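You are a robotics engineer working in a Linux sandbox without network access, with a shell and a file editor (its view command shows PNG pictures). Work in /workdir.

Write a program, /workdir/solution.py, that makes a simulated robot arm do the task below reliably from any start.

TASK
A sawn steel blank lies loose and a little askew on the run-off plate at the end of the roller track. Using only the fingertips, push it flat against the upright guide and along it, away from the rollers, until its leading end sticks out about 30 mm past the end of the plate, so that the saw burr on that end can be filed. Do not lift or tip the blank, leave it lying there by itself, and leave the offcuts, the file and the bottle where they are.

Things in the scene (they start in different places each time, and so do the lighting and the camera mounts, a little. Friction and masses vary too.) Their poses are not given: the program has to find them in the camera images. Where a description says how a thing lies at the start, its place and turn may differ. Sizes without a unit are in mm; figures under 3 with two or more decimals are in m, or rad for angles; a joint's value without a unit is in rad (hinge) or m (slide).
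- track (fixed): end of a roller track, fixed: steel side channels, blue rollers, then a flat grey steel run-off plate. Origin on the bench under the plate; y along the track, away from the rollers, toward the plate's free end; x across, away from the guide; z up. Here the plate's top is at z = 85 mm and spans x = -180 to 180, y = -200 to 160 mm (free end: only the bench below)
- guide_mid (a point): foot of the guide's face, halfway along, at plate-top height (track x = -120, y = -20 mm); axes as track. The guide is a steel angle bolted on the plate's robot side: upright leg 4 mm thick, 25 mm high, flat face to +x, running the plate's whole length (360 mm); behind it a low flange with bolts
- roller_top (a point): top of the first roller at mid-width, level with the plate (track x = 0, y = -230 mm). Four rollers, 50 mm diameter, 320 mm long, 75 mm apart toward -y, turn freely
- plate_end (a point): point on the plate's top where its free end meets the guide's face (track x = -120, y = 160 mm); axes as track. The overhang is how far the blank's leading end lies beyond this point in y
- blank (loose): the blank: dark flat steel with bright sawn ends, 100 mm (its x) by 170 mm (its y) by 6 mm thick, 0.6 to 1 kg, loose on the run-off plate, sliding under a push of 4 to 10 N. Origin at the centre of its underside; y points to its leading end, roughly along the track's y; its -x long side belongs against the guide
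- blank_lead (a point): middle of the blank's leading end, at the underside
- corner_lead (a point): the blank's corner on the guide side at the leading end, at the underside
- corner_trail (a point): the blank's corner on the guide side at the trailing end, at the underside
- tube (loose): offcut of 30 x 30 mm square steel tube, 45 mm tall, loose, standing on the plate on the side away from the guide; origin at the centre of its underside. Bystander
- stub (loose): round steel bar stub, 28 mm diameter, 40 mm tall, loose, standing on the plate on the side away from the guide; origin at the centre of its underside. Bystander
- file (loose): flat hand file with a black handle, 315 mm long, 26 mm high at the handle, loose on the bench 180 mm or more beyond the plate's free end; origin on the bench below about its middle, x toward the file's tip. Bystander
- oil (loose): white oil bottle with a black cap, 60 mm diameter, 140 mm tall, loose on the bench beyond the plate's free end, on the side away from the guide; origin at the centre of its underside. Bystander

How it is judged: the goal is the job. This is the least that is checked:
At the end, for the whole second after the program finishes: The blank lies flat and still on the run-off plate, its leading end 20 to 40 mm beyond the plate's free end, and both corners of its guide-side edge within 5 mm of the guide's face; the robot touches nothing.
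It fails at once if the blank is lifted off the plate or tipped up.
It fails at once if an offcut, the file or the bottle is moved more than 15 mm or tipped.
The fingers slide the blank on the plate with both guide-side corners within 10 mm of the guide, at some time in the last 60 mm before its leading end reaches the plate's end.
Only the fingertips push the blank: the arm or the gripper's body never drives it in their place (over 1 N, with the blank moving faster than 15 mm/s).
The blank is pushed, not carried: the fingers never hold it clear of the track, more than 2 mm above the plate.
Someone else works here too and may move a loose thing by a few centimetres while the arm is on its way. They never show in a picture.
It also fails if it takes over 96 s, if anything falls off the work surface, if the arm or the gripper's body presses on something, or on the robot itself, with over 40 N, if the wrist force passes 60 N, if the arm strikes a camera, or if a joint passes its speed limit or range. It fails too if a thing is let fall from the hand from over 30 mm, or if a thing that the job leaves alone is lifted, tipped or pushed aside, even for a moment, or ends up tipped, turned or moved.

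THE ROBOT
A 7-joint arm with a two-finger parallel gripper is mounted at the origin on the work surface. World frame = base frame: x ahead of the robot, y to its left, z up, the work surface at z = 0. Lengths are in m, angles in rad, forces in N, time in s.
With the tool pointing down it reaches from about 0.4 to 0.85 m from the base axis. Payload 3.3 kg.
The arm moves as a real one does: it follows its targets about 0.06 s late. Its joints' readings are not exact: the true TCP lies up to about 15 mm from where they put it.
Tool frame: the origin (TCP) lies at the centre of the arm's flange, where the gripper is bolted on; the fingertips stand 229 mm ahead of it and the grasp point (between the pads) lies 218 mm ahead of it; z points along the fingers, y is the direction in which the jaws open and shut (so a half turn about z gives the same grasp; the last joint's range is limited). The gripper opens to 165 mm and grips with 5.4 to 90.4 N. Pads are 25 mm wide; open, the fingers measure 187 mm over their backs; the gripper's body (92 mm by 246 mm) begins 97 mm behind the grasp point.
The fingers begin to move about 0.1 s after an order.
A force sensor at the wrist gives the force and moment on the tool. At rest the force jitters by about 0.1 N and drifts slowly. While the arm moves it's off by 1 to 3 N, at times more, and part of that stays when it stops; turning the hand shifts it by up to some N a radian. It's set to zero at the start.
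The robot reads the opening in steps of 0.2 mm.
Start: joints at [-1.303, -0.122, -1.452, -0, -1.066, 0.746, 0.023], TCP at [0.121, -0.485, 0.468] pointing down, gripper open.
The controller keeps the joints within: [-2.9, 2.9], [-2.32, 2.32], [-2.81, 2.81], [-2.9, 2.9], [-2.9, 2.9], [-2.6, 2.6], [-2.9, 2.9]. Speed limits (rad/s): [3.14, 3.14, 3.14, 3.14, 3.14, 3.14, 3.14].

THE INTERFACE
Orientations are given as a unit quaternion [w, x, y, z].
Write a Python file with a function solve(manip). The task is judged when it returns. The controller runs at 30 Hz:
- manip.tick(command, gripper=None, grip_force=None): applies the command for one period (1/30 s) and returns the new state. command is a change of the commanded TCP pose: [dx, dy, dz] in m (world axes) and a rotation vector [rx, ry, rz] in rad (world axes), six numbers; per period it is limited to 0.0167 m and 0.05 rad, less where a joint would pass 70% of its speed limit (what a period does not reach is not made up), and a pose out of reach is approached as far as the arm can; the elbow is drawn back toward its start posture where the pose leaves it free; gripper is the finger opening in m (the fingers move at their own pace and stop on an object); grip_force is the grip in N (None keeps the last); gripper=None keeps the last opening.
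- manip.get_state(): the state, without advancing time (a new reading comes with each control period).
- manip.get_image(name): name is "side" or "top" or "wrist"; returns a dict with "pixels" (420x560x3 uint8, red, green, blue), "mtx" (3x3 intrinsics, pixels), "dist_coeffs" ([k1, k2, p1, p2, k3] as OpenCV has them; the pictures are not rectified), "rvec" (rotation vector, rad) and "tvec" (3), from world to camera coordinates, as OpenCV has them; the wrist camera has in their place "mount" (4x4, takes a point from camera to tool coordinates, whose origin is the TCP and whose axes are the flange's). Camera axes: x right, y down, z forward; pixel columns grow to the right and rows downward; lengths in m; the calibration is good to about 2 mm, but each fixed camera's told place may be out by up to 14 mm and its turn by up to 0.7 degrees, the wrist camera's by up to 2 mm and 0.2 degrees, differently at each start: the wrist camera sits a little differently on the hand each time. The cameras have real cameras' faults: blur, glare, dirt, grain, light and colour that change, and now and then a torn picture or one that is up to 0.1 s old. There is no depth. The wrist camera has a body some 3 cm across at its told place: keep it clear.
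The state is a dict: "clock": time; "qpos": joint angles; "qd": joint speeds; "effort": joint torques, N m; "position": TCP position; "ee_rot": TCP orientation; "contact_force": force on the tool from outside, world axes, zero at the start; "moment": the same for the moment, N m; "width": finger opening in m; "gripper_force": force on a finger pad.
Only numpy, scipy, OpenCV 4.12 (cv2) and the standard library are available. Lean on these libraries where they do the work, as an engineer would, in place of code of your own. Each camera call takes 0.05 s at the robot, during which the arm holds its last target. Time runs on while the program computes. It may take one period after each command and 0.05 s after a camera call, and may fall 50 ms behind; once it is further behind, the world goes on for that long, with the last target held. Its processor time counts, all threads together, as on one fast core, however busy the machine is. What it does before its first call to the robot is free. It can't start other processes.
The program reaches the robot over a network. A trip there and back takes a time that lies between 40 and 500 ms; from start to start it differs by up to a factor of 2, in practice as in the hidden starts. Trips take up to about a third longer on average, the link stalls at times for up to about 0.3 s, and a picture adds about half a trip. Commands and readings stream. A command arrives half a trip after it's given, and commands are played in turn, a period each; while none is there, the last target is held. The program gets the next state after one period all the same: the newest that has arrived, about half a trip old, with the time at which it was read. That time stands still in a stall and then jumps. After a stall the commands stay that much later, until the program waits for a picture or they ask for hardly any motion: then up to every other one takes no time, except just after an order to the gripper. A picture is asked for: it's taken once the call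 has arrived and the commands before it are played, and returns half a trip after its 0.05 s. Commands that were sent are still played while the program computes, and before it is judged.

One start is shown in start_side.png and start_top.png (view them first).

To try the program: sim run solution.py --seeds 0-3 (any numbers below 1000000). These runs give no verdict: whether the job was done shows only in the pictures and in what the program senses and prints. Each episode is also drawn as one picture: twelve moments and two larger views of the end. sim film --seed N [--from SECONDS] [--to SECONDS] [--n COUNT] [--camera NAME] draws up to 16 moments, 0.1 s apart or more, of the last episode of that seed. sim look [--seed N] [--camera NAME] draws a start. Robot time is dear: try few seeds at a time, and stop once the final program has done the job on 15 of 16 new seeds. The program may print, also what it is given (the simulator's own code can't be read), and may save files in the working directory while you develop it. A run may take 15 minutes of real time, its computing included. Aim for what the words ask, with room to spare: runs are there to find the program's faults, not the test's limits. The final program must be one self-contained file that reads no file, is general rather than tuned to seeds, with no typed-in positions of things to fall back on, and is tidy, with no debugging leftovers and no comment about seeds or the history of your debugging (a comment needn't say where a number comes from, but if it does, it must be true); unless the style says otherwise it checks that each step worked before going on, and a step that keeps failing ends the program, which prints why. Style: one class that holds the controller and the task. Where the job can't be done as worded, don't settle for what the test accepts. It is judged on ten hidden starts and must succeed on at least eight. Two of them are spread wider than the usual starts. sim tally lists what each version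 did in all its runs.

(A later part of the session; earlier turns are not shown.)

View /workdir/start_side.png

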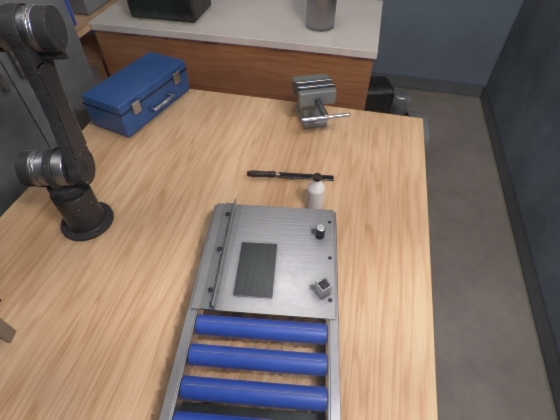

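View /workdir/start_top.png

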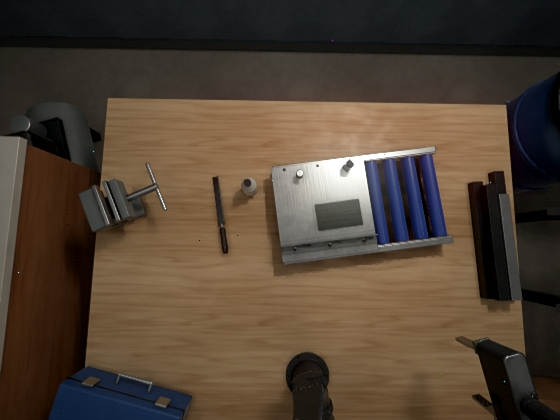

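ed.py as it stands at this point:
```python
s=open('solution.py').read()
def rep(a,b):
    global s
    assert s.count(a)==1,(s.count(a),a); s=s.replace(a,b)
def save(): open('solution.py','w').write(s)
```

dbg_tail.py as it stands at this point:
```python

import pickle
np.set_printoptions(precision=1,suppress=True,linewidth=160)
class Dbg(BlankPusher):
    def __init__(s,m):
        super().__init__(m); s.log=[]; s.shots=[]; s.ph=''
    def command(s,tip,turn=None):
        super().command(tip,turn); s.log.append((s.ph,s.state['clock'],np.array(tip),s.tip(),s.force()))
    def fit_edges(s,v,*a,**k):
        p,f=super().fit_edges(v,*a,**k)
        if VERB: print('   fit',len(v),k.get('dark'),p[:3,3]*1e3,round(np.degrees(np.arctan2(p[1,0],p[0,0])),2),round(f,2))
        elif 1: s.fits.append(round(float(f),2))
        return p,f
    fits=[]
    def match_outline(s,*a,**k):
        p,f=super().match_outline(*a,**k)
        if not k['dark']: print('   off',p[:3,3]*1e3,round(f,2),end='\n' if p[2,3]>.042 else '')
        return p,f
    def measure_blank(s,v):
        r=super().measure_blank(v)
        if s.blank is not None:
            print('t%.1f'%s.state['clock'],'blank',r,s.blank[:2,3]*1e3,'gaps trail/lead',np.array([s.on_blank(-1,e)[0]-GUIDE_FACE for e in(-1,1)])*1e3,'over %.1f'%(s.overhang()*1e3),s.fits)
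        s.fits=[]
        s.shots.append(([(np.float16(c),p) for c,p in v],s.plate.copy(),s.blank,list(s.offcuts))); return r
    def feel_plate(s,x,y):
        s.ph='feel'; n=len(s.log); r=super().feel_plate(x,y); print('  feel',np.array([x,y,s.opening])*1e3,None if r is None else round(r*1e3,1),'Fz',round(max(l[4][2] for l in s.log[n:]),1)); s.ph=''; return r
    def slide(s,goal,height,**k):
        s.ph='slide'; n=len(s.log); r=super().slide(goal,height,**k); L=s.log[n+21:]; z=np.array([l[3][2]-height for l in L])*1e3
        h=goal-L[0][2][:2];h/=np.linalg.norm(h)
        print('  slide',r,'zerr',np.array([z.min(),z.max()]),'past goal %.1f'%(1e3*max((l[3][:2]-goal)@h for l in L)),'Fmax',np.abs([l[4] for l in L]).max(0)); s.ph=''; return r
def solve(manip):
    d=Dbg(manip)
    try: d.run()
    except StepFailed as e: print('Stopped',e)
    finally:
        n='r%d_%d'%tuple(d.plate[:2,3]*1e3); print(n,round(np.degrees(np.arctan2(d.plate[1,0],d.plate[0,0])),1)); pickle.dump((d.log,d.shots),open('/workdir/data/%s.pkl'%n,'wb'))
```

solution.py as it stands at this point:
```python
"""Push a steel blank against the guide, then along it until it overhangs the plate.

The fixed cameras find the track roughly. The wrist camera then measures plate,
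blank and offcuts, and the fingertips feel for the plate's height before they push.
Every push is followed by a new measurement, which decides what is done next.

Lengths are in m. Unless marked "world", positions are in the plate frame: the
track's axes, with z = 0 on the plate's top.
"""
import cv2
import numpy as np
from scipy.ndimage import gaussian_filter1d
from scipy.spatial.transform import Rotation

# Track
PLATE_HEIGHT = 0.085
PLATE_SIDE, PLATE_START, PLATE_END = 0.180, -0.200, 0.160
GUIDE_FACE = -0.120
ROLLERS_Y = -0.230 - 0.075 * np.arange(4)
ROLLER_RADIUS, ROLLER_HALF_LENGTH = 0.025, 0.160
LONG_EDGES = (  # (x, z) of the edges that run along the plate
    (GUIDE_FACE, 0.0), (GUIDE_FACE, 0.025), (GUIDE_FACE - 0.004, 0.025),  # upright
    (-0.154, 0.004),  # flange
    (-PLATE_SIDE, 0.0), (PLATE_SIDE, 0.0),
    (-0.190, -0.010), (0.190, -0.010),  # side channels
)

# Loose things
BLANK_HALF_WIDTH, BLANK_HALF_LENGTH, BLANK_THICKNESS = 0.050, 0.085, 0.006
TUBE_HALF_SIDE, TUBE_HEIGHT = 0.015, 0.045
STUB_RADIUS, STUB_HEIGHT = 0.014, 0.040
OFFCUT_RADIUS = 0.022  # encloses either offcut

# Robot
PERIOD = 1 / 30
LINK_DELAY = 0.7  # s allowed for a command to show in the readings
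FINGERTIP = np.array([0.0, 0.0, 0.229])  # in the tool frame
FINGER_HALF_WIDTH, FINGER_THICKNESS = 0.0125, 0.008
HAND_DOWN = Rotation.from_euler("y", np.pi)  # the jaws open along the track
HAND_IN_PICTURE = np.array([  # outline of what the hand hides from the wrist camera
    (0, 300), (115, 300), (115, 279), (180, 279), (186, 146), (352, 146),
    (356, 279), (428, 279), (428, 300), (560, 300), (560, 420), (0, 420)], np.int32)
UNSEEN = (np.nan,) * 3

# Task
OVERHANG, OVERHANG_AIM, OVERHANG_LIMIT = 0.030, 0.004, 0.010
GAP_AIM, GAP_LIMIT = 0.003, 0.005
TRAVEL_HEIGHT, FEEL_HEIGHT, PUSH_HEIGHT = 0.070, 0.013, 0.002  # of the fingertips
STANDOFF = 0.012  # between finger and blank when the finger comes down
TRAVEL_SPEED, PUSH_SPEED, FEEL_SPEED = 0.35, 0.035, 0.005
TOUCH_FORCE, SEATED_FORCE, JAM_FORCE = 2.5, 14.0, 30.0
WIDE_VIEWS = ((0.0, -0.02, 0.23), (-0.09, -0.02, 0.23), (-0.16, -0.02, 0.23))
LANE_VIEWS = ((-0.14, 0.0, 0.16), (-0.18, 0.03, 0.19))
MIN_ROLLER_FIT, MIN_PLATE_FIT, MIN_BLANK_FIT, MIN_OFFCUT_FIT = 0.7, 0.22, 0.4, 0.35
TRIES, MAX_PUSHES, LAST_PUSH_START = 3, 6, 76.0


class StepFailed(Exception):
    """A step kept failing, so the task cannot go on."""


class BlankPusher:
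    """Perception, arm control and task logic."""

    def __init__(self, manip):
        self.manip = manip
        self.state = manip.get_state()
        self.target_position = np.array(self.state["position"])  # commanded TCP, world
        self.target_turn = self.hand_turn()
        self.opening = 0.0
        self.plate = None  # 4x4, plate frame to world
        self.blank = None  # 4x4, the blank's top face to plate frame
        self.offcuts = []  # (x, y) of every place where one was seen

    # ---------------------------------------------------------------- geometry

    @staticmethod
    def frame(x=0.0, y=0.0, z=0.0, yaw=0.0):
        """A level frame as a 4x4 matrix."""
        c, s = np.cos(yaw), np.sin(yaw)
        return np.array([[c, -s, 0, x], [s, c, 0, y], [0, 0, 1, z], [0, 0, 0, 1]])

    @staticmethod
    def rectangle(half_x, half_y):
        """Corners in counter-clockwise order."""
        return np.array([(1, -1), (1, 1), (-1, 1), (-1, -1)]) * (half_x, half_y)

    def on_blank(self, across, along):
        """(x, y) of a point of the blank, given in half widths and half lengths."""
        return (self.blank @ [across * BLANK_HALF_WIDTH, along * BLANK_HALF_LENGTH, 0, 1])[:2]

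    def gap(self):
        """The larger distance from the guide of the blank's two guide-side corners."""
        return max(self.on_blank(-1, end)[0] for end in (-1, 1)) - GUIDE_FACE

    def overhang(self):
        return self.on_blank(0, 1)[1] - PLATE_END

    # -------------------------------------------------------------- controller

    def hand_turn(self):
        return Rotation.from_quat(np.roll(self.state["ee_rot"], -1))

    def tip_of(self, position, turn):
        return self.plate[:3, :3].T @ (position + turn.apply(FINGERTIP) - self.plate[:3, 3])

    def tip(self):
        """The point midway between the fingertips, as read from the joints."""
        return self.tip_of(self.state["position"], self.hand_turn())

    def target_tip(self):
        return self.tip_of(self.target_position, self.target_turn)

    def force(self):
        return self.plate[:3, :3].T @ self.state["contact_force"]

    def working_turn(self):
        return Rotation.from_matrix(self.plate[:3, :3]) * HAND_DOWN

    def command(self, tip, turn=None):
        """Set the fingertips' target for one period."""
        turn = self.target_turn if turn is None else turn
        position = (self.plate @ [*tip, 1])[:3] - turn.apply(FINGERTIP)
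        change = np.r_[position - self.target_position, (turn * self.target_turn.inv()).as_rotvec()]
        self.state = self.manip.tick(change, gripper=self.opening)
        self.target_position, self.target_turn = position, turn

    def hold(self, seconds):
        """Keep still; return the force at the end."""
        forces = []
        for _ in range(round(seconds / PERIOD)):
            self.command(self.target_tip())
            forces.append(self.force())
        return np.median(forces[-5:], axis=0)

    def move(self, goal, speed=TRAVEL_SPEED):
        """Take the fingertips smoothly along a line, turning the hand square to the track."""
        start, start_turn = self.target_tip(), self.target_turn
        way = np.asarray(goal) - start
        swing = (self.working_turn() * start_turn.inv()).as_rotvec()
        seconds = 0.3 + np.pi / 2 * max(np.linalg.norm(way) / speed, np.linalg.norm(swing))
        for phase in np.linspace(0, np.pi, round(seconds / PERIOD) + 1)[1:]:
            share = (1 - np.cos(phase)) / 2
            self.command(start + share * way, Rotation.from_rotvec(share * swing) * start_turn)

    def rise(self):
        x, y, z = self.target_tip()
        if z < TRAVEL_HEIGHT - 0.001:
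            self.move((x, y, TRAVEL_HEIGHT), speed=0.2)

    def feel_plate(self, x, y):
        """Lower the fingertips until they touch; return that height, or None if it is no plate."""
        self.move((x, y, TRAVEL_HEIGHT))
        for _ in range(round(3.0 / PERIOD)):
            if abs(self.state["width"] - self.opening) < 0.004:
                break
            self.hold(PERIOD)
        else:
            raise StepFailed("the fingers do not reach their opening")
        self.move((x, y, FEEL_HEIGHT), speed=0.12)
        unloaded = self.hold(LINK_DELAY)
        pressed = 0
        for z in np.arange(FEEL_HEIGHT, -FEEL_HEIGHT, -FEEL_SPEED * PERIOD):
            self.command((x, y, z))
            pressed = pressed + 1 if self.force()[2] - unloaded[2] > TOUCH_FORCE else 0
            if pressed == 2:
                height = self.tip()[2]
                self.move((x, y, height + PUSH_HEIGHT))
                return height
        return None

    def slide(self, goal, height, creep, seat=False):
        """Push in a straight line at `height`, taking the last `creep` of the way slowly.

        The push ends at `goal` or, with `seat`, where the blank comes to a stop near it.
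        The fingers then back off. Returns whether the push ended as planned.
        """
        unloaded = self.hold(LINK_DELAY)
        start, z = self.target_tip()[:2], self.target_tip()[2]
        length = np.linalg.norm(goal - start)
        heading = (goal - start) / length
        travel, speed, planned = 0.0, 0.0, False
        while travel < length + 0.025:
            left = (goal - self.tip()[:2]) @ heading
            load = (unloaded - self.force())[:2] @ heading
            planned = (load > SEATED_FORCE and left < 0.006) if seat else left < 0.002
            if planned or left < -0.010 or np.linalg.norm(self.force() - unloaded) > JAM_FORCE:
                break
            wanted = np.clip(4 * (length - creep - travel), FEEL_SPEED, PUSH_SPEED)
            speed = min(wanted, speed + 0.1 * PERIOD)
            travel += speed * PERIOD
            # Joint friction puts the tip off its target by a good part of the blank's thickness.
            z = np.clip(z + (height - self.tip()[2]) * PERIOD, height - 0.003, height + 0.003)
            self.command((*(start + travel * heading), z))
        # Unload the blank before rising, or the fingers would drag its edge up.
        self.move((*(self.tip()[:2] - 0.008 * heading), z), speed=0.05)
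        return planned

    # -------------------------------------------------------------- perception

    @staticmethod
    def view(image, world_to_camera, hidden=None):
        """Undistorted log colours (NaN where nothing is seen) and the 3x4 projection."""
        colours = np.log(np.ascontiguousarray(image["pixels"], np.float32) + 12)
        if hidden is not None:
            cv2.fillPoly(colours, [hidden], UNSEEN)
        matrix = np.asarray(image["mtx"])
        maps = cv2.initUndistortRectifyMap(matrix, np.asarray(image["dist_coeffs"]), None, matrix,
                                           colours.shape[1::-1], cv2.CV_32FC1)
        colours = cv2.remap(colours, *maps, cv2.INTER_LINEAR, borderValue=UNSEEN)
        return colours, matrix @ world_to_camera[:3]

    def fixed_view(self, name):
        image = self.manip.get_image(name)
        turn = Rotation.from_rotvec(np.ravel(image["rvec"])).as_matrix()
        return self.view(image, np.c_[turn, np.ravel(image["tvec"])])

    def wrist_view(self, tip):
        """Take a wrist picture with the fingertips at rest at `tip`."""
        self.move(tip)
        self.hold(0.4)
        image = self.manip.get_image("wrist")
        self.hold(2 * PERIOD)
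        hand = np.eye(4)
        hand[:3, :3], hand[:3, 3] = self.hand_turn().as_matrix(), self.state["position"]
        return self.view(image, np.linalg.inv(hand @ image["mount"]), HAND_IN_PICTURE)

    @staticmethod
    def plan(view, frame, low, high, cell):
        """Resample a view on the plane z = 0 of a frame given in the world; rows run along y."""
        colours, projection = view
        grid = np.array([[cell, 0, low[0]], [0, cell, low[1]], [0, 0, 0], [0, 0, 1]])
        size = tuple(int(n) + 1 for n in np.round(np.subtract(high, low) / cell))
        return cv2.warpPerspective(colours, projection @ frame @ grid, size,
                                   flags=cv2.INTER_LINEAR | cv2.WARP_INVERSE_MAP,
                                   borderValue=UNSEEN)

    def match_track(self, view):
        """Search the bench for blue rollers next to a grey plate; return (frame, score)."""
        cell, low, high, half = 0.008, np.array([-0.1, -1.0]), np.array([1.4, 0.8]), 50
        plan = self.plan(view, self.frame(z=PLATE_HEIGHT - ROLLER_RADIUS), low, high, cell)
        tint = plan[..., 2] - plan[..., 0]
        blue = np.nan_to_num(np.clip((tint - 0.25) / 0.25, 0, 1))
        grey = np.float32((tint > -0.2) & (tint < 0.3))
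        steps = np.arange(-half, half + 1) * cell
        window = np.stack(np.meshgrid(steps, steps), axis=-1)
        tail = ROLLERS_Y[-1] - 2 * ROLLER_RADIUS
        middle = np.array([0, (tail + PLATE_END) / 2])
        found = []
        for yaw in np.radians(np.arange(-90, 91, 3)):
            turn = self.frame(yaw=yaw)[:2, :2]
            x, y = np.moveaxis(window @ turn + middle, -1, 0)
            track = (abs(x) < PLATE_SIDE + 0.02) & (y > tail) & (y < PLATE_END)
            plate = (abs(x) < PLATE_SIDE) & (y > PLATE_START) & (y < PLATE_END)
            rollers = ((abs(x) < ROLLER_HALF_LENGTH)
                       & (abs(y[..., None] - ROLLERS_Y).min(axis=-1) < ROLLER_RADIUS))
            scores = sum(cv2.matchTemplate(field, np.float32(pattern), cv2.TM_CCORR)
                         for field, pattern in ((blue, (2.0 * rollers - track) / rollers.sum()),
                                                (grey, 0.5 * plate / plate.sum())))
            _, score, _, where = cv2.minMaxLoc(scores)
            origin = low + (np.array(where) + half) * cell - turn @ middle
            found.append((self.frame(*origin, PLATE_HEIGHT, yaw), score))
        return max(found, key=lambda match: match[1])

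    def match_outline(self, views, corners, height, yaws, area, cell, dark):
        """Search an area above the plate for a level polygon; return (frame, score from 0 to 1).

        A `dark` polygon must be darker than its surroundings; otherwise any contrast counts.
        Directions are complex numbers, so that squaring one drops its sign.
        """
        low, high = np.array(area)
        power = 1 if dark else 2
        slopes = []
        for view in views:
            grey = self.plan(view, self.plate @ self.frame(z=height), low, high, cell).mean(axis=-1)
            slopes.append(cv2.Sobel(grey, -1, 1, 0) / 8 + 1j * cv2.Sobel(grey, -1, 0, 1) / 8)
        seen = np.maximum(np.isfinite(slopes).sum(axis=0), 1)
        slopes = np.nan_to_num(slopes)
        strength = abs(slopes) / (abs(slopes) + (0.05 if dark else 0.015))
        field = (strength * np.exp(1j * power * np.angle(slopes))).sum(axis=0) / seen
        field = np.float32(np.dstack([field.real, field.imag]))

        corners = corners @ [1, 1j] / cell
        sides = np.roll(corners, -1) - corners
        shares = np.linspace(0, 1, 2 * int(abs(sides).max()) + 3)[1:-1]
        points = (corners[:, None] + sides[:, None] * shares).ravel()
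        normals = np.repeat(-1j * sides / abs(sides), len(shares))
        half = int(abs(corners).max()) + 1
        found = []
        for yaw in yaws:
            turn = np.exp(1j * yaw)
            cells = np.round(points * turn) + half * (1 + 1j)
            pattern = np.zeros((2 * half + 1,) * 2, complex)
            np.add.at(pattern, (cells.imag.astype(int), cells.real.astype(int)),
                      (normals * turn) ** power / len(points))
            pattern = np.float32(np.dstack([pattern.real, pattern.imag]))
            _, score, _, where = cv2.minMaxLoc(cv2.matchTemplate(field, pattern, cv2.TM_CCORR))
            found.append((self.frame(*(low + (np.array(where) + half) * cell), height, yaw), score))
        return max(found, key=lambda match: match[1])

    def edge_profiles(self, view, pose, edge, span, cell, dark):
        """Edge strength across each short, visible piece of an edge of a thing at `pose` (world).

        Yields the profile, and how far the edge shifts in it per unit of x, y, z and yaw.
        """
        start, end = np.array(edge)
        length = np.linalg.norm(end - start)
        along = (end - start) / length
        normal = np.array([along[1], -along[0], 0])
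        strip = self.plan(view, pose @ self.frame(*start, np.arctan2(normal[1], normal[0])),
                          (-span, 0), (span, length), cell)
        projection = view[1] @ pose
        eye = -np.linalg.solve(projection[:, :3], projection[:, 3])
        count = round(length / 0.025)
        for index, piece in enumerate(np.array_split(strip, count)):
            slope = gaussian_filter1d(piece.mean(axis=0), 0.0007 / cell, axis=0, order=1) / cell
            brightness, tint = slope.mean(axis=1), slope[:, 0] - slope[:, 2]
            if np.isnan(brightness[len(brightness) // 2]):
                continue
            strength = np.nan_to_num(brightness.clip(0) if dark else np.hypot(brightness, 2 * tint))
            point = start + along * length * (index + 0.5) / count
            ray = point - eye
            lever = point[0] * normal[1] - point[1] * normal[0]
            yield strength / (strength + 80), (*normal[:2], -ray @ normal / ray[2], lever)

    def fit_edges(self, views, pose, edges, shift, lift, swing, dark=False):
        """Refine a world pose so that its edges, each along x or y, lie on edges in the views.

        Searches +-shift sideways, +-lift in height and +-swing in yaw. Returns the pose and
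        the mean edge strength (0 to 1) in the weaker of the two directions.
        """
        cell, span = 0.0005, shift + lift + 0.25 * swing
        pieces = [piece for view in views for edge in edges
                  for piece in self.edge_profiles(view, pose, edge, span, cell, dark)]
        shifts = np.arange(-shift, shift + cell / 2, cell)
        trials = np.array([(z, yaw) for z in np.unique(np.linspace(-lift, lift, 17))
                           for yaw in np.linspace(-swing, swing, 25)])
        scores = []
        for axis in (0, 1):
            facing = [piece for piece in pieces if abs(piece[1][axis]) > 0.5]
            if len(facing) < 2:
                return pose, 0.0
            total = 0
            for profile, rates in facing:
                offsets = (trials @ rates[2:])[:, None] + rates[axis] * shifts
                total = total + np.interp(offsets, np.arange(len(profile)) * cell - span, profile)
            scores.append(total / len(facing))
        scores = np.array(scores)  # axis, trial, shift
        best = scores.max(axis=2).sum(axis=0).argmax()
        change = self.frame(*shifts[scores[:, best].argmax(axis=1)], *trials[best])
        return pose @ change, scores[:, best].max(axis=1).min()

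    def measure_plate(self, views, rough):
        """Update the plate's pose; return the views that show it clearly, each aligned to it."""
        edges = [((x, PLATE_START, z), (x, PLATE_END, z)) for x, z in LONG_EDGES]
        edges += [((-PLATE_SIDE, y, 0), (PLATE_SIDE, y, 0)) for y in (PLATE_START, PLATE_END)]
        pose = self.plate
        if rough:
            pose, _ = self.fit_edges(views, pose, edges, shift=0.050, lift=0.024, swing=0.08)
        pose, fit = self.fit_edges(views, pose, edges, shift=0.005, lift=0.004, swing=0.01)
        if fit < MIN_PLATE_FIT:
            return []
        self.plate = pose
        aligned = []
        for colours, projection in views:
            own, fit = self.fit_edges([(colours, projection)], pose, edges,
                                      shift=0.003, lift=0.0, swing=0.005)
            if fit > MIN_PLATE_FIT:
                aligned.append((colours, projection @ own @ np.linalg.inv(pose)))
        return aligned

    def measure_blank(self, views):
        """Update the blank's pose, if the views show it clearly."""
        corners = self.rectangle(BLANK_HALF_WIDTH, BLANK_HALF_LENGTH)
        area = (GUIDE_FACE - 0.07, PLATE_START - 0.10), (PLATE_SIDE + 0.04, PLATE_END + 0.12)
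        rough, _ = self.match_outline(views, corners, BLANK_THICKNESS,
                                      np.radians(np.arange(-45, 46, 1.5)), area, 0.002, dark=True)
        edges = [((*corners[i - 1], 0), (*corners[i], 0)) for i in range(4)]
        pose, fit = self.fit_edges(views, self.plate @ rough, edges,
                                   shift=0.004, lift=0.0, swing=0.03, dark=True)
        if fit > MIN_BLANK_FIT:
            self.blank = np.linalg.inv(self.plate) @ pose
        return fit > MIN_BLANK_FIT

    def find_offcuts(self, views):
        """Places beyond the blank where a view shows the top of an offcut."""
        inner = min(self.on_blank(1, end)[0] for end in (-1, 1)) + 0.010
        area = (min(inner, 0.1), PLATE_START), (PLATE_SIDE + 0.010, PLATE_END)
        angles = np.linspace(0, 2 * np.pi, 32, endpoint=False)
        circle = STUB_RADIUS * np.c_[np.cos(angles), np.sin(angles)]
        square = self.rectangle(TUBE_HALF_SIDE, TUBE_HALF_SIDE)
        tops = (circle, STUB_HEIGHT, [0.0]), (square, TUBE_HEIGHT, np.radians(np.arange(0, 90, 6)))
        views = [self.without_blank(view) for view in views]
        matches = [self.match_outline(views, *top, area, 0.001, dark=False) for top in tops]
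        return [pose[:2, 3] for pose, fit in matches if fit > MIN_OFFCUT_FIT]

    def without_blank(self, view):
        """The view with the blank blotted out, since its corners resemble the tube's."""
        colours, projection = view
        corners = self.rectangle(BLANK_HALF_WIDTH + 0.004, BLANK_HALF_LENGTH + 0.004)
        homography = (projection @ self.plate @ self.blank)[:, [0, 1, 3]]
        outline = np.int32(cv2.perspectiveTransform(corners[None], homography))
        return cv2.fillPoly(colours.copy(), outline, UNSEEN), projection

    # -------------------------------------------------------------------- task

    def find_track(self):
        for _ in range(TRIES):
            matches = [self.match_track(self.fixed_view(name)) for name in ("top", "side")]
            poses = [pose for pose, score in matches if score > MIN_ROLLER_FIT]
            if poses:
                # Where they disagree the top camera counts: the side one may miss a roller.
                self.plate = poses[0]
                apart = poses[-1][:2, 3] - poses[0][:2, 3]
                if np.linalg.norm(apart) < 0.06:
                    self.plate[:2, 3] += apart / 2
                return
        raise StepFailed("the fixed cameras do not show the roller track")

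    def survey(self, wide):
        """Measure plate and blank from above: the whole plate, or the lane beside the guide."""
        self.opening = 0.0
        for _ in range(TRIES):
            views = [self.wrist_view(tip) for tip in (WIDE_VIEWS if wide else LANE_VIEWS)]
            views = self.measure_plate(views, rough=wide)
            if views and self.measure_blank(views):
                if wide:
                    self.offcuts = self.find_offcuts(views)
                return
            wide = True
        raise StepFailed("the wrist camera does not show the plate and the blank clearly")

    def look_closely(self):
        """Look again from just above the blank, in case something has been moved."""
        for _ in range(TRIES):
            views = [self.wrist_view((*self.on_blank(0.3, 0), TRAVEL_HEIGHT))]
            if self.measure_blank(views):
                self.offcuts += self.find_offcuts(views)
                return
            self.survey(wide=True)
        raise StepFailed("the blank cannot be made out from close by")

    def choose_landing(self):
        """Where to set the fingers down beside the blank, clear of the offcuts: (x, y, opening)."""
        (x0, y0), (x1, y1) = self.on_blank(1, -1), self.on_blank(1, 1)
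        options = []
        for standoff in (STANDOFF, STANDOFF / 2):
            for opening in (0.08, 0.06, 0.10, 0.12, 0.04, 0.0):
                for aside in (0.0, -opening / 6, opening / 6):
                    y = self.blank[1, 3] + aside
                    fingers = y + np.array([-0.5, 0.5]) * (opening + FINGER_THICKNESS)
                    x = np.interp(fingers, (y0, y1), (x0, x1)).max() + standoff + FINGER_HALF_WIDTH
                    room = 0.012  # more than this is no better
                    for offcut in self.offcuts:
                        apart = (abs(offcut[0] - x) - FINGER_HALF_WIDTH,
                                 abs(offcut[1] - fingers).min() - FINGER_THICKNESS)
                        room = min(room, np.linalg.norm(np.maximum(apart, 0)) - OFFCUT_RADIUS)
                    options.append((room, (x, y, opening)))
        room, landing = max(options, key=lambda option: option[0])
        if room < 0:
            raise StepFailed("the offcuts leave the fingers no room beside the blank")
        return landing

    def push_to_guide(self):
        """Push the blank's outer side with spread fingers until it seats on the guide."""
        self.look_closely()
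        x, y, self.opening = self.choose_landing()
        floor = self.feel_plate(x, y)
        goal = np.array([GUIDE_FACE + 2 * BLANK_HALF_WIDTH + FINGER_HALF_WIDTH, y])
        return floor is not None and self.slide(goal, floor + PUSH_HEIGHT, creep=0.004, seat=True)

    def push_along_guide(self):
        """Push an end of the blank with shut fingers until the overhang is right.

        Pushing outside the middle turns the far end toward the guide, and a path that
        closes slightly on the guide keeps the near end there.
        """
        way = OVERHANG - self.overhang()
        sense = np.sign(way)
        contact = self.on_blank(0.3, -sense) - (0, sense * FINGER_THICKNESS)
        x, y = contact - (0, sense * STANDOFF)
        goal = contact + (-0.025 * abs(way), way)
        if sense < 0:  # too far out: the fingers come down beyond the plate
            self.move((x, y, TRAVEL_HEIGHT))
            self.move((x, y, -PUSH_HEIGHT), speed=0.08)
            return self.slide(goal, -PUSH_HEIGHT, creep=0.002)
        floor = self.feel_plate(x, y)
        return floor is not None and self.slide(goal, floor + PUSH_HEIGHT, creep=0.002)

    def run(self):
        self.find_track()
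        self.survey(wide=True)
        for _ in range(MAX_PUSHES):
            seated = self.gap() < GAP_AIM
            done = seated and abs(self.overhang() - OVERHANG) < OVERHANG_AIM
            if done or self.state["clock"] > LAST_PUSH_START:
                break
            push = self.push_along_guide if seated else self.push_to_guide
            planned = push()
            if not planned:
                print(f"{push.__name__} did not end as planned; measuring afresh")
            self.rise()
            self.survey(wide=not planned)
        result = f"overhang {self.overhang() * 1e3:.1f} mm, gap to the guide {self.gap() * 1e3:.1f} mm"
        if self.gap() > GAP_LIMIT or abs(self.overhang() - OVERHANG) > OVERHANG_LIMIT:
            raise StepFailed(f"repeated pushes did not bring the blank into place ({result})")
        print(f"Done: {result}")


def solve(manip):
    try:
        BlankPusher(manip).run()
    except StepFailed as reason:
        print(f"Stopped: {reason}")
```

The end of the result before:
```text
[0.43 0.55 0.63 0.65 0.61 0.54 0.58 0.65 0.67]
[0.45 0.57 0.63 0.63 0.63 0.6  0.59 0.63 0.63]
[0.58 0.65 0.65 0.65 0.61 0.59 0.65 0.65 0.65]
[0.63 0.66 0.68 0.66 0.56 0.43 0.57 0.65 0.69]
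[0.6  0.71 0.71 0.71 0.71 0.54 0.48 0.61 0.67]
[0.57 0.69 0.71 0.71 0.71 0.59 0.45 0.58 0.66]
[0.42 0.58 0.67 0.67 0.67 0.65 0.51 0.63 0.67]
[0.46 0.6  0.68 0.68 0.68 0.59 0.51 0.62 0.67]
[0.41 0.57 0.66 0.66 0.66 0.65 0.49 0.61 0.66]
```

```bash
cd /workdir; cat > e2.py <<'E'
from ed import *
rep('corners = self.rectangle(BLANK_HALF_WIDTH, BLANK_HALF_LENGTH)','corners = self.rectangle(BLANK_HALF_WIDTH, BLANK_HALF_LENGTH - BRIGHT_END)')
rep('TUBE_HALF_SIDE, TUBE_HEIGHT =','BRIGHT_END = 0.0015  # the sawn strip that ends the blank\'s dark face\nTUBE_HALF_SIDE, TUBE_HEIGHT =')
rep('''            views = [self.wrist_view((*self.on_blank(0.3, 0), TRAVEL_HEIGHT))]
            if self.measure_blank(views):
''','''            x, y = self.blank[:2, 3]
            views = [self.wrist_view((x + aside, y, TRAVEL_HEIGHT)) for aside in (0.03, -0.05)]
            if self.measure_blank(views[-1:]):
''')
save()
E
python3 e2.py; rm data/r*; (cat solution.py dbg_tail.py; echo VERB=0) > dbg.py; sim run dbg.py --seeds 0-1
cat > tr.py <<'E'
import sys,pickle,numpy as np
np.set_printoptions(precision=1,suppress=True,linewidth=150)
log,_=pickle.load(open(sys.argv[1],'rb'))
for l in [l for l in log if l[0]=='slide'][::6]: print('%.1f'%l[1],l[2]*1e3,l[3]*1e3,l[4])
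E
python3 tr.py data/r7*
```

```text
seed 0: ran (50.58 s, 1.32 s of it while the program computed)
  peaks (forces smoothed over 0.04 s; joint_speed as a share of its limit): {'wrist_N': 17.14, 'joint_speed': 0.22}
  printed:
    t8.8 blank True [-23.   -5.6] gaps trail/lead [53.8 40.4] over -80.8 [0.43, 0.45, 0.63, 0.37, 0.37, 0.67]
       off [143.1 -53.   40. ] 0.8   off [146.1  25.   45. ] 0.7
    t13.2 blank True [-23.   -6.4] gaps trail/lead [53.2 41.1] over -81.6 [0.68]
       off [143.9 -53.   40. ] 0.49   off [145.9  26.   45. ] 0.4
      feel [54.8 -6.4 80. ] 0.0 Fz 9.7
      slide True zerr [-0.4  2. ] past goal 1.1 Fmax [15.8  1.3  4.1]
    t31.8 blank True [-69.5  -1. ] gaps trail/lead [0.5 0.5] over -76.0 [0.46, 0.33, 0.55, 0.71]
      feel [ -54.5 -106.     0. ] -0.9 Fz 10.8
      slide True zerr [-0.6  2.5] past goal -0.1 Fmax [3.  3.6 2.9]
    t48.8 blank True [-70.  106.5] gaps trail/lead [ 0.6 -0.6] over 31.5 [0.45, 0.35, 0.52, 0.58]
    Done: overhang 31.5 mm, gap to the guide 0.6 mm
    r718_14 -14.0
seed 1: ran (52.42 s, 1.23 s of it while the program computed)
  peaks (forces smoothed over 0.04 s; joint_speed as a share of its limit): {'wrist_N': 16.92, 'joint_speed': 0.22}
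  printed:
    t8.8 blank True [-34.5 -39.5] gaps trail/lead [33.3 37.8] over -114.5 [0.51, 0.56, 0.69, 0.54, 0.55, 0.67]
       off [141.3  94.   40. ] 0.66   off [ 143.3 -134.    45. ] 0.75
    t13.2 blank True [-33.  -39.5] gaps trail/lead [33.8 40.3] over -114.5 [0.6]
       off [129.7  73.   40. ] 0.45   off [  90.7 -117.    45. ] 0.38
      feel [ 43.3 -39.5  80. ] -3.3 Fz 9.7
      slide True zerr [-0.6  3.2] past goal 0.8 Fmax [16.9  3.7  4.5]
    t32.2 blank True [-69.  -43.5] gaps trail/lead [1. 1.] over -118.5 [0.61, 0.54, 0.68, 0.75]
      feel [ -54.  -148.5    0. ] -0.1 Fz 10.5
      slide True zerr [-0.7  3.2] past goal 0.3 Fmax [3.5 2.9 2.8]
    t50.7 blank True [-70.  106.5] gaps trail/lead [0. 0.] over 31.5 [0.6, 0.54, 0.62, 0.68]
    Done: overhang 31.5 mm, gap to the guide 0.0 mm
    r597_-42 13.0
seed 0 drawn, picture: /workdir/pics/film_9_0.png
seed 1 drawn, picture: /workdir/pics/film_9_1.png
2 run
19.8 [54.8 -6.4  2. ] [54.7 -6.5 -0. ] [-1.7 -0.1 10.5]
20.0 [54.8 -6.4  2. ] [54.7 -6.5 -0. ] [-0.4 -0.1  7.3]
20.2 [54.8 -6.4  2. ] [54.3 -6.6  0.6] [-0.6 -0.3  0.2]
20.4 [54.8 -6.4  2. ] [54.3 -6.6  1.7] [-0.4 -0.5 -0.1]
20.6 [53.7 -6.4  2. ] [54.5 -6.5  2.4] [-0.1 -0.2 -0.2]
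20.8 [48.7 -6.4  1.9] [54.6 -6.5  2.6] [-0.1 -0.2 -0.2]
21.0 [41.7 -6.4  1.8] [53.5 -6.8  3.7] [-0.6  0.1 -0. ]
21.2 [34.7 -6.4  1.4] [47.6 -8.   3.4] [-0.4 -0.7  0.7]
21.4 [27.7 -6.4  1.2] [41.5 -7.1  3.4] [ 1.3 -0.8 -0.1]
21.6 [20.7 -6.4  0.9] [33.1 -6.7  3.2] [ 0.9 -0.5  0.4]
21.8 [13.7 -6.4  0.7] [26.7 -6.4  3. ] [1.4 0.4 1.5]
22.0 [ 6.7 -6.4  0.5] [20.6 -6.2  2.8] [ 1.  -0.2  2.1]
22.2 [ 0.9 -6.4  0.4] [12.5 -6.3  2.1] [1.5 0.3 1.2]
22.4 [-1.6 -6.4  0.4] [ 4.9 -6.5  1.9] [ 1.4 -0.   1.9]
22.6 [-2.8 -6.4  0.5] [ 0.1 -6.5  1.7] [ 1.  -0.4  2.1]
22.8 [-3.8 -6.4  0.6] [-2.  -6.5  1.7] [1.5 0.1 1.5]
23.0 [-4.8 -6.4  0.6] [-3.  -6.5  1.7] [ 1.2 -0.   1.6]
23.2 [-5.8 -6.4  0.7] [-4.2 -6.5  1.7] [ 1.  -0.3  1.2]
23.4 [-6.8 -6.4  0.8] [-5.3 -6.6  1.7] [ 1.2 -0.2  1. ]
23.6 [-7.8 -6.4  0.8] [-6.4 -6.6  1.7] [ 1.4 -0.3  0.2]
23.8 [-8.8 -6.4  0.9] [-7.5 -6.6  1.7] [ 1.3 -0.2 -0.2]
24.0 [-9.8 -6.4  1. ] [-8.  -6.5  1.7] [ 1.6 -0.4 -1.3]
24.1 [-10.8  -6.4   1. ] [-8.2 -6.4  1.8] [ 1.8  0.3 -2.3]
24.4 [-11.8  -6.4   1. ] [-8.3 -6.4  2. ] [ 5.  -0.5 -3.8]
24.6 [-12.8  -6.4   1. ] [-8.3 -6.4  2.2] [ 5.7 -0.6 -3.6]
24.8 [-13.8  -6.4   1. ] [-8.3 -6.4  2.5] [ 5.2 -0.8 -3.8]
25.0 [-14.8  -6.4   0.9] [-8.4 -6.3  2.7] [ 6.2 -1.2 -3.9]
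25.2 [-15.8  -6.4   0.7] [-8.4 -6.3  3.1] [ 7.4 -0.7 -3.8]
25.4 [-16.8  -6.4   0.5] [-8.4 -6.3  3.3] [ 8.3 -0.4 -3.9]
25.6 [-17.8  -6.4   0.2] [-8.4 -6.3  3.5] [ 9.4 -0.2 -3.8]
25.8 [-18.8  -6.4  -0.1] [-8.4 -6.4  3.7] [10.   0.3 -3.4]
26.0 [-19.8  -6.4  -0.4] [-8.4 -6.4  3.8] [11.   0.2 -3.3]
26.2 [-20.8  -6.4  -0.8] [-8.5 -6.4  3.8] [12.  -0.  -3.5]
26.4 [-21.8  -6.4  -1. ] [-8.5 -6.3  3.8] [13.2 -0.1 -3.4]
26.6 [-21.1  -6.4  -1. ] [-8.5 -6.3  3.8] [13.9 -0.2 -3.4]
26.8 [-16.4  -6.4  -1. ] [-8.5 -6.3  3.8] [15.1 -0.4 -3.6]
26.9 [-9.5 -6.4 -1. ] [-8.6 -6.3  3.8] [15.8 -0.2 -3.7]
27.2 [-3.4 -6.4 -1. ] [-8.5 -6.3  3.9] [12.5 -1.1 -3.6]
27.4 [-0.5 -6.4 -1. ] [-8.4 -6.3  2.5] [ 7.3 -1.  -3.6]
39.1 [ -54.5 -106.     1.1] [ -54.7 -106.1   -0.9] [-0.6  0.1  7.6]
39.4 [ -54.5 -106.     1.1] [ -55.3 -106.2   -0.5] [-0.8  0.2  0.1]
39.6 [ -54.5 -106.     1.1] [ -55.1 -106.2    0.6] [-0.7  0.2 -0.2]
39.8 [ -54.5 -105.7    1.2] [ -54.9 -106.1    1.2] [-0.7 -0.1  0.3]
40.0 [ -54.6 -102.     1.1] [ -54.8 -106.1    1.6] [-0.8  0.1 -0. ]
40.2 [-54.7 -95.2   1. ] [ -54.6 -106.1    2.2] [-0.8 -0.  -0.2]
40.4 [-54.9 -88.2   0.7] [ -54.7 -102.7    2.8] [-0.3 -0.2 -0.2]
40.6 [-55.1 -81.2   0.3] [-54.9 -94.7   3.6] [ 0.5 -1.4 -1. ]
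40.7 [-55.2 -74.2  -0.2] [-54.9 -88.6   3.5] [-0.3 -2.6  2.3]
41.0 [-55.4 -67.2  -0.6] [-54.9 -81.4   2.3] [-0.  -3.2  2.4]
41.2 [-55.5 -60.2  -0.7] [-55.1 -74.    1.2] [-0.  -2.5  2. ]
41.3 [-55.7 -53.2  -0.7] [-55.3 -67.4   0.8] [ 0.4 -2.2  2.2]
41.6 [-55.8 -46.2  -0.6] [-55.3 -59.3   0.6] [ 0.7 -3.1  2.7]
41.8 [-56.  -39.2  -0.5] [-55.4 -52.2   0.7] [ 0.6 -2.4  2. ]
42.0 [-56.2 -32.2  -0.4] [-55.4 -44.9   0.7] [ 2.2 -3.2  0.8]
42.2 [-56.3 -25.2  -0.3] [-56.  -38.2   0.6] [ 2.2 -3.1  0.5]
42.3 [-56.5 -18.2  -0.2] [-56.5 -32.    0.6] [ 2.4 -3.   0.2]
42.5 [-56.6 -11.2  -0.1] [-56.9 -24.6   0.6] [ 1.1 -2.6 -0.2]
42.8 [-56.8  -4.2   0. ] [-57.3 -16.8   0.8] [ 1.9 -2.  -1.3]
43.0 [-56.9   2.7   0.1] [-57.5  -9.7   0.9] [ 0.5 -1.4 -1.3]
43.2 [-57.    6.9   0.1] [-57.8  -2.    1.1] [ 0.8 -1.2 -1.8]
43.4 [-57.1   8.7   0.1] [-57.8   4.2   1.1] [ 0.1 -0.9 -1.6]
43.6 [-57.1   9.7   0.1] [-57.8   7.6   1.2] [-0.2 -1.6 -1.8]
43.8 [-57.1  10.7   0.1] [-57.8   8.8   1.2] [-0.9 -1.4 -1.2]
43.9 [-57.1  11.7   0.1] [-57.8   9.2   1.3] [-0.4 -1.8 -1.5]
44.2 [-57.2  11.6   0.1] [-57.8  10.5   1.4] [-0.3 -1.5 -1.4]
44.4 [-57.4   7.6   0.1] [-57.8  11.3   1.4] [-0.9 -1.8 -1.9]
44.6 [-57.6   3.2   0.1] [-57.8  11.8   1.4] [-0.8 -1.1 -0.8]
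```

```bash
cd /workdir; cat > e3.py <<'E'
import ed
from ed import rep,save
a=ed.s.index('    def slide('); b=ed.s.index('    # -------------------------------------------------------------- perception')
ed.s=ed.s[:a]+'''    def slide(self, goal, floor, seat=False):
        """Push in a straight line just above the height `floor`, creeping at the end.

        The push ends at `goal` or, with `seat`, where the blank comes to a stop near it.
        The fingers then back off. Returns whether the push ended as planned.
        """
        unloaded = self.hold(LINK_DELAY)
        start, z = self.target_tip()[:2], self.target_tip()[2]
        length = np.linalg.norm(goal - start)
        heading = (goal - start) / length
        travel, speed, planned = 0.0, 0.0, False
        clocks, lefts = [], []
        while travel < length + 0.025:
            left = (goal - self.tip()[:2]) @ heading
            load = unloaded - self.force()
            clocks.append(self.state["clock"])
            lefts.append(left)
            if seat:
                stalled = np.interp(clocks[-1] - 0.4, clocks, lefts) - left < 0.0004
                planned = stalled and left < (0.008 if load[:2] @ heading > SEATED_FORCE else 0.003)
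            else:
                planned = left < 0.002
            if planned or left < -0.010 or np.linalg.norm(load) > JAM_FORCE:
                break
            wanted = np.clip(4 * (length - travel - CREEP_LENGTH), CREEP_SPEED, PUSH_SPEED)
            speed = min(wanted, speed + PUSH_ACCELERATION * PERIOD)
            travel += speed * PERIOD
            # The arm rides up under load, and rising fingers would take the blank's edge along:
            # they are kept low, and dip as the blank meets the guide.
            height = self.tip()[2] - floor
            z += (np.clip(height, *PUSH_HEIGHTS) - height) * HEIGHT_GAIN * PERIOD
            if seat and left < 0.002:
                z -= 0.5 * speed * PERIOD
            z = np.clip(z, floor - 0.004, floor + 0.003)
            self.command((*(start + travel * heading), z))
        self.move((*(self.tip()[:2] - 0.008 * heading), z), speed=0.05)
        return planned

'''+ed.s[b:]
rep('TRAVEL_HEIGHT, FEEL_HEIGHT, PUSH_HEIGHT = 0.070, 0.013, 0.002  # of the fingertips','TRAVEL_HEIGHT, FEEL_HEIGHT, PUSH_HEIGHTS = 0.070, 0.012, (0.0005, 0.0018)  # of the fingertips\nHEIGHT_GAIN = 0.8  # 1/s')
rep('TRAVEL_SPEED, PUSH_SPEED, FEEL_SPEED = 0.35, 0.035, 0.005','TRAVEL_SPEED, PUSH_SPEED, FEEL_SPEED, CREEP_SPEED = 0.35, 0.035, 0.005, 0.004\nPUSH_ACCELERATION, CREEP_LENGTH = 0.1, 0.003')
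rep('2.5, 14.0, 30.0','2.5, 6.0, 25.0')
rep('self.move((x, y, height + PUSH_HEIGHT))','self.move((x, y, height + PUSH_HEIGHTS[0]))')
rep('self.slide(goal, floor + PUSH_HEIGHT, creep=0.004, seat=True)','self.slide(goal, floor, seat=True)')
rep('''            self.move((x, y, TRAVEL_HEIGHT))
            self.move((x, y, -PUSH_HEIGHT), speed=0.08)
            return self.slide(goal, -PUSH_HEIGHT, creep=0.002)
        floor = self.feel_plate(x, y)
        return floor is not None and self.slide(goal, floor + PUSH_HEIGHT, creep=0.002)''','''            floor = -BLANK_THICKNESS / 2
            self.move((x, y, TRAVEL_HEIGHT))
            self.move((x, y, floor), speed=0.08)
        else:
            floor = self.feel_plate(x, y)
        return floor is not None and self.slide(goal, floor)''')
rep('''            views = [self.wrist_view((x + aside, y, TRAVEL_HEIGHT)) for aside in (0.03, -0.05)]
            if self.measure_blank(views[-1:]):
                self.offcuts += self.find_offcuts(views)''','''            beside_blank = self.wrist_view((x, y, TRAVEL_HEIGHT))
            if self.measure_blank([self.wrist_view((x - BLANK_HALF_WIDTH, y, TRAVEL_HEIGHT))]):
                self.offcuts += self.find_offcuts([beside_blank])''')
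rep('0.7, 0.22, 0.4, 0.35','0.7, 0.22, 0.4, 0.42')
rep('return that height, or None if it is no plate.','return that height, or None if they do not.')
save()
t=open('dbg_tail.py').read()
t=t.replace("'Fmax',np.abs([l[4] for l in L]).max(0))","'Fmax',np.abs([l[4] for l in L]).max(0),'rise in contact %.1f'%rise,'Fzmin %.1f'%min(l[4][2] for l in L))")
t=t.replace("        print('  slide'","        pr=np.array([(l[3][:2]-L[0][3][:2])@h for l in L]); zc=z[pr>0.010]; rise=(zc-np.minimum.accumulate(zc)).max() if len(zc) else -1\n        print('  slide'").replace("'zerr'","'height'")
open('dbg_tail.py','w').write(t)
E
python3 e3.py; rm data/r*; (cat solution.py dbg_tail.py; echo VERB=0) > dbg.py; sim run dbg.py --seeds 2-5; python3 tr.py $(ls data/r6[56]* | head -1)
```

```text
seed 2: ran (50.73 s, 1.27 s of it while the program computed)
  peaks (forces smoothed over 0.04 s; joint_speed as a share of its limit): {'wrist_N': 14.06, 'joint_speed': 0.22}
  printed:
    t9.2 blank True [-28.4 -19.4] gaps trail/lead [28.9 55.5] over -95.5 [0.47, 0.49, 0.57, 0.52, 0.43, 0.72]
       off [139.7 -79.   40. ] 0.74   off [143.7  80.   45. ] 0.52
    t13.6 blank True [-30.  -19.7] gaps trail/lead [27.3 53.9] over -95.7 [0.77]
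       off [45.1  6.  40. ] 0.22   off [93.1 40.  45. ] 0.4
      feel [ 52.1 -19.7  80. ] -0.8 Fz 9.4
      slide True height [0.1 2.1] past goal 0.8 Fmax [6.  1.3 5.9] rise in contact 0.2 Fzmin -1.3
    t30.4 blank True [-70.  -26.5] gaps trail/lead [-1.   0.9] over -101.5 [0.51, 0.47, 0.54, 0.74]
      feel [ -56.  -131.7    0. ] -1.7 Fz 7.4
      slide True height [-0.1  2.8] past goal 0.5 Fmax [3.1 3.6 5.6] rise in contact 2.7 Fzmin -2.0
    t49.0 blank True [-71.  106.5] gaps trail/lead [-1. -1.] over 31.5 [0.54, 0.51, 0.55, 0.61]
    Done: overhang 31.5 mm, gap to the guide -1.0 mm
    r660_6 -11.9
seed 3: ran (47.99 s, 1.21 s of it while the program computed)
  peaks (forces smoothed over 0.04 s; joint_speed as a share of its limit): {'wrist_N': 10.48, 'joint_speed': 0.24}
  printed:
    t8.2 blank True [-39.5 -42.1] gaps trail/lead [20.9 40.8] over -117.6 [0.56, 0.57, 0.6, 0.51, 0.61, 0.73]
       off [ 147.2 -129.    40. ] 0.7   off [141.2  76.   45. ] 0.68
    t12.1 blank True [-39.6 -42.5] gaps trail/lead [20.7 41. ] over -118.2 [0.84]
       off [104.9  38.   40. ] 0.23   off [76.9 39.  45. ] 0.36
      feel [ 40.6 -42.5  80. ] -0.6 Fz 8.0
      slide True height [-0.4  2.2] past goal 2.3 Fmax [5.7 1.4 7.4] rise in contact 1.4 Fzmin -2.3
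    t28.1 blank True [-70.5 -47. ] gaps trail/lead [-0.5 -0.5] over -122.0 [0.63, 0.6, 0.66, 0.82]
      feel [ -55.5 -152.     0. ] -1.4 Fz 9.7
      slide True height [-0.   2.2] past goal -0.7 Fmax [2.4 3.5 5.4] rise in contact 1.8 Fzmin -2.1
    t46.4 blank True [-71.  105.5] gaps trail/lead [-1. -1.] over 30.5 [0.61, 0.61, 0.6, 0.79]
    Done: overhang 30.5 mm, gap to the guide -1.0 mm
    r609_43 2.4
seed 4: ran (50.2 s, 1.29 s of it while the program computed)
  peaks (forces smoothed over 0.04 s; joint_speed as a share of its limit): {'wrist_N': 11.61, 'joint_speed': 0.23}
  printed:
    t8.9 blank True [-27.  -45.9] gaps trail/lead [34.4 52.2] over -121.4 [0.51, 0.53, 0.65, 0.44, 0.54, 0.64]
       off [141.8  91.   40. ] 0.72   off [146.8 -90.   45. ] 0.74
    t13.2 blank True [-25.6 -46.8] gaps trail/lead [34.8 54.7] over -122.3 [0.68]
       off [ 50.2 -27.   40. ] 0.26   off [  97.2 -159.    45. ] 0.35
      feel [ 54.5 -46.8  80. ] 0.9 Fz 11.1
      slide True height [-0.5  2.2] past goal 2.8 Fmax [6.5 1.8 6.6] rise in contact 1.3 Fzmin -1.4
    t29.9 blank True [-68.5 -51.5] gaps trail/lead [1.5 1.5] over -126.5 [0.59, 0.52, 0.67, 0.7]
      feel [ -53.5 -156.5    0. ] 0.0 Fz 10.0
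      slide True height [-0.1  3.1] past goal -0.0 Fmax [3.4 4.6 5.5] rise in contact 3.0 Fzmin -2.4
    t48.5 blank True [-69.5 106. ] gaps trail/lead [0.5 0.5] over 31.0 [0.61, 0.5, 0.6, 0.76]
    Done: overhang 31.0 mm, gap to the guide 0.5 mm
    r631_33 -11.8
seed 5: ran (49.29 s, 1.35 s of it while the program computed)
  peaks (forces smoothed over 0.04 s; joint_speed as a share of its limit): {'wrist_N': 12.1, 'joint_speed': 0.23}
  printed:
    t9.1 blank True [-38.4 -45.4] gaps trail/lead [18.3 46.2] over -121.6 [0.45, 0.62, 0.7, 0.58, 0.68, 0.81]
       off [135. -49.  40.] 0.79   off [139. 109.  45.] 0.73
    t13.3 blank True [-39.5 -46.1] gaps trail/lead [16.4 46.1] over -122.4 [0.82]
       off [  42.9 -165.    40. ] 0.3   off [  39.9 -159.    45. ] 0.38
      feel [ 43.6 -46.1  80. ] 2.5 Fz 10.4
      slide True height [-0.5  2. ] past goal 3.7 Fmax [5.7 1.8 6.9] rise in contact 0.3 Fzmin -1.0
    t29.3 blank True [-70.5 -54. ] gaps trail/lead [-0.5 -0.5] over -129.0 [0.6, 0.54, 0.67, 0.85]
      feel [ -55.5 -159.     0. ] 0.6 Fz 10.4
      slide True height [-0.1  2.2] past goal -1.0 Fmax [2.8 3.5 5.4] rise in contact 1.0 Fzmin -1.7
    t47.6 blank True [-70.5 106. ] gaps trail/lead [-0.5 -0.5] over 31.0 [0.61, 0.57, 0.6, 0.75]
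    Done: overhang 31.0 mm, gap to the guide -0.5 mm
    r712_123 -6.2
seed 2 drawn, picture: /workdir/pics/film_13_2.png
seed 3 drawn, picture: /workdir/pics/film_13_3.png
seed 4 drawn, picture: /workdir/pics/film_13_4.png
seed 5 drawn, picture: /workdir/pics/film_13_5.png
4 run
20.4 [ 52.1 -19.7  -0.3] [ 52.  -19.7  -1. ] [-0.9 -0.   9.9]
20.6 [ 52.1 -19.7  -0.3] [ 52.  -19.7  -1. ] [-1.7 -0.  13.7]
20.8 [ 52.1 -19.7  -0.3] [ 52.  -19.7  -0.9] [-0.1  0.1  6.2]
21.0 [ 52.1 -19.7  -0.3] [ 52.  -19.7  -0.9] [-0.1 -0.   3. ]
21.2 [ 51.  -19.7  -0.3] [ 51.5 -19.8  -0.7] [-0.5 -0.  -0.1]
21.4 [ 46.  -19.7  -0.3] [ 51.8 -19.8   0.1] [-0.1  0.2 -0.2]
21.6 [ 39.  -19.7  -0.3] [ 51.5 -19.8   0.2] [ 0.2 -0.2 -0.6]
21.8 [ 32.  -19.7  -0.3] [ 48.2 -20.5   1.2] [ 0.2 -0.5  0.2]
21.9 [ 25.  -19.7  -0.3] [ 41.6 -20.7   1.1] [ 0.5 -1.1  0.4]
22.2 [ 18.  -19.7  -0.4] [ 33.8 -19.7   1.2] [0.8 0.1 0.3]
22.4 [ 11.  -19.7  -0.4] [ 26.7 -18.4   1.1] [ 2.5 -0.  -0.3]
22.6 [  4.  -19.7  -0.4] [ 19.8 -18.4   1. ] [ 1.8  0.1 -1. ]
22.8 [ -0.9 -19.7  -0.4] [ 12.8 -19.6   1. ] [ 1.2 -0.3 -0.2]
23.0 [ -3.  -19.7  -0.4] [  5.9 -20.8   0.9] [ 1.2 -0.3 -1.3]
23.2 [ -3.9 -19.7  -0.4] [  0.3 -21.4   0.9] [ 1.5 -0.7 -0.1]
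23.4 [ -4.7 -19.7  -0.4] [ -2.6 -20.4   0.9] [ 1.3 -0.2 -0.5]
23.6 [ -5.5 -19.7  -0.4] [ -3.8 -19.9   0.9] [ 1.6 -0.9 -0.4]
23.8 [ -6.3 -19.7  -0.4] [ -4.5 -19.6   0.9] [ 1.4 -0.4 -0.5]
24.0 [ -7.1 -19.7  -0.4] [ -5.4 -19.6   0.9] [ 1.3 -0.4 -0.6]
24.2 [ -7.9 -19.7  -0.7] [ -6.2 -19.6   0.9] [ 1.8  0.3 -0.5]
24.4 [ -8.7 -19.7  -1.1] [ -7.  -19.7   0.9] [ 1.7 -0.1 -0.7]
24.6 [ -9.5 -19.7  -1.5] [ -7.7 -19.7   0.8] [ 2.1 -0.2  0.1]
24.8 [-10.3 -19.7  -1.9] [ -8.  -19.7   0.8] [ 2.4 -0.2  1.3]
25.0 [-11.1 -19.7  -2.3] [ -8.1 -19.6   0.8] [3.6 0.  2.9]
25.2 [-10.3 -19.7  -2.5] [ -8.2 -19.6   0.7] [ 4.6 -0.2  3.9]
25.4 [ -5.8 -19.7  -2.5] [ -8.2 -19.6   0.4] [ 5.7 -0.1  5. ]
25.6 [ -1.2 -19.7  -2.5] [ -8.3 -19.5   0.3] [5.9 0.1 5.6]
37.8 [ -56.  -131.7   -1.2] [ -56.1 -131.7   -1.9] [-1.   0.4 11.1]
38.0 [ -56.  -131.7   -1.2] [ -56.1 -131.7   -1.9] [-1.7  0.2 13.7]
38.2 [ -56.  -131.7   -1.2] [ -56.1 -131.7   -1.9] [-0.2  0.3  8.6]
38.4 [ -56.  -131.7   -1.2] [ -56.1 -131.7   -1.8] [-0.2  0.   5.4]
38.6 [ -56.  -130.    -1.2] [ -56.1 -131.7   -1.8] [-0.   0.1  5.4]
38.8 [ -56.1 -124.4   -1.1] [ -56.1 -131.7   -1.8] [-0.1  0.1  5.6]
39.0 [ -56.3 -117.4   -1. ] [ -56.1 -131.6   -1.8] [-0.  -1.6  5.2]
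39.2 [ -56.5 -110.4   -0.9] [ -56.2 -128.5   -1.7] [ 0.1 -2.4  1.5]
39.4 [ -56.6 -103.4   -0.9] [ -56.9 -118.1   -1.4] [ 0.3 -0.6 -0.9]
39.6 [-56.8 -96.4  -0.9] [ -57.1 -111.1   -0.5] [-0.6 -2.  -1.5]
39.8 [-56.9 -89.4  -0.9] [ -57.1 -104.3    0.2] [-0.1 -1.4 -0.6]
40.0 [-57.1 -82.4  -0.9] [-57.1 -97.5   0.7] [-0.6 -2.1 -0.7]
40.2 [-57.3 -75.4  -1. ] [-57.2 -91.2   1.1] [ 0.4 -2.1 -1. ]
40.4 [-57.4 -68.4  -1.2] [-57.2 -84.7   1. ] [ 0.8 -1.7 -0.2]
40.6 [-57.6 -61.4  -1.4] [-57.2 -77.1   0.8] [ 0.3 -2.4  1.4]
40.8 [-57.7 -54.4  -1.5] [-57.3 -70.1   0.4] [ 0.6 -1.6  2.1]
41.0 [-57.9 -47.4  -1.5] [-57.4 -63.8   0.1] [ 0.9 -1.8  2.3]
41.2 [-58.1 -40.4  -1.5] [-57.5 -57.1  -0. ] [ 0.8 -2.8  2.8]
41.4 [-58.2 -33.4  -1.5] [-57.4 -49.7  -0. ] [ 0.4 -2.5  2.1]
41.6 [-58.4 -26.4  -1.5] [-57.6 -43.3  -0.1] [ 2.3 -2.6  1.4]
41.8 [-58.5 -19.4  -1.5] [-58.  -35.9  -0.3] [ 1.8 -2.1 -0.2]
42.0 [-58.7 -12.4  -1.5] [-58.2 -29.4  -0.3] [ 1.7 -1.7  0.8]
42.2 [-58.9  -5.4  -1.5] [-58.7 -21.8  -0.4] [ 2.6 -1.9 -0.3]
42.4 [-59.    1.5  -1.5] [-59.  -14.3  -0.4] [ 2.7 -2.6  0.1]
42.6 [-59.1   5.7  -1.5] [-59.1  -7.6  -0.3] [ 2.3 -2.4 -0.2]
42.8 [-59.2   7.5  -1.5] [-59.2  -0.2  -0.3] [ 2.  -2.1 -0.8]
43.0 [-59.2   8.4  -1.5] [-59.4   5.   -0.3] [ 2.  -2.2 -0.2]
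43.2 [-59.2   9.2  -1.5] [-59.4   7.   -0.3] [ 1.9 -2.3 -0.1]
43.4 [-59.2  10.   -1.5] [-59.4   8.   -0.2] [ 2.  -2.2 -0.5]
43.6 [-59.2  10.8  -1.5] [-59.4   8.9  -0.2] [ 2.1 -2.  -0.4]
43.8 [-59.2  11.6  -1.5] [-59.4   9.7  -0.2] [ 2.1 -1.7 -0.3]
44.0 [-59.3  12.4  -1.5] [-59.4  10.5  -0.3] [ 2.  -2.4 -0.6]
44.2 [-59.3   9.9  -1.5] [-59.4  10.9  -0.2] [ 2.  -2.1 -0.9]
44.4 [-59.3   5.   -1.5] [-59.4  11.7  -0.2] [ 1.6 -2.1 -0.8]
44.6 [-59.3   2.5  -1.5] [-59.5  12.4  -0.3] [ 1.6 -2.1 -0.6]
```

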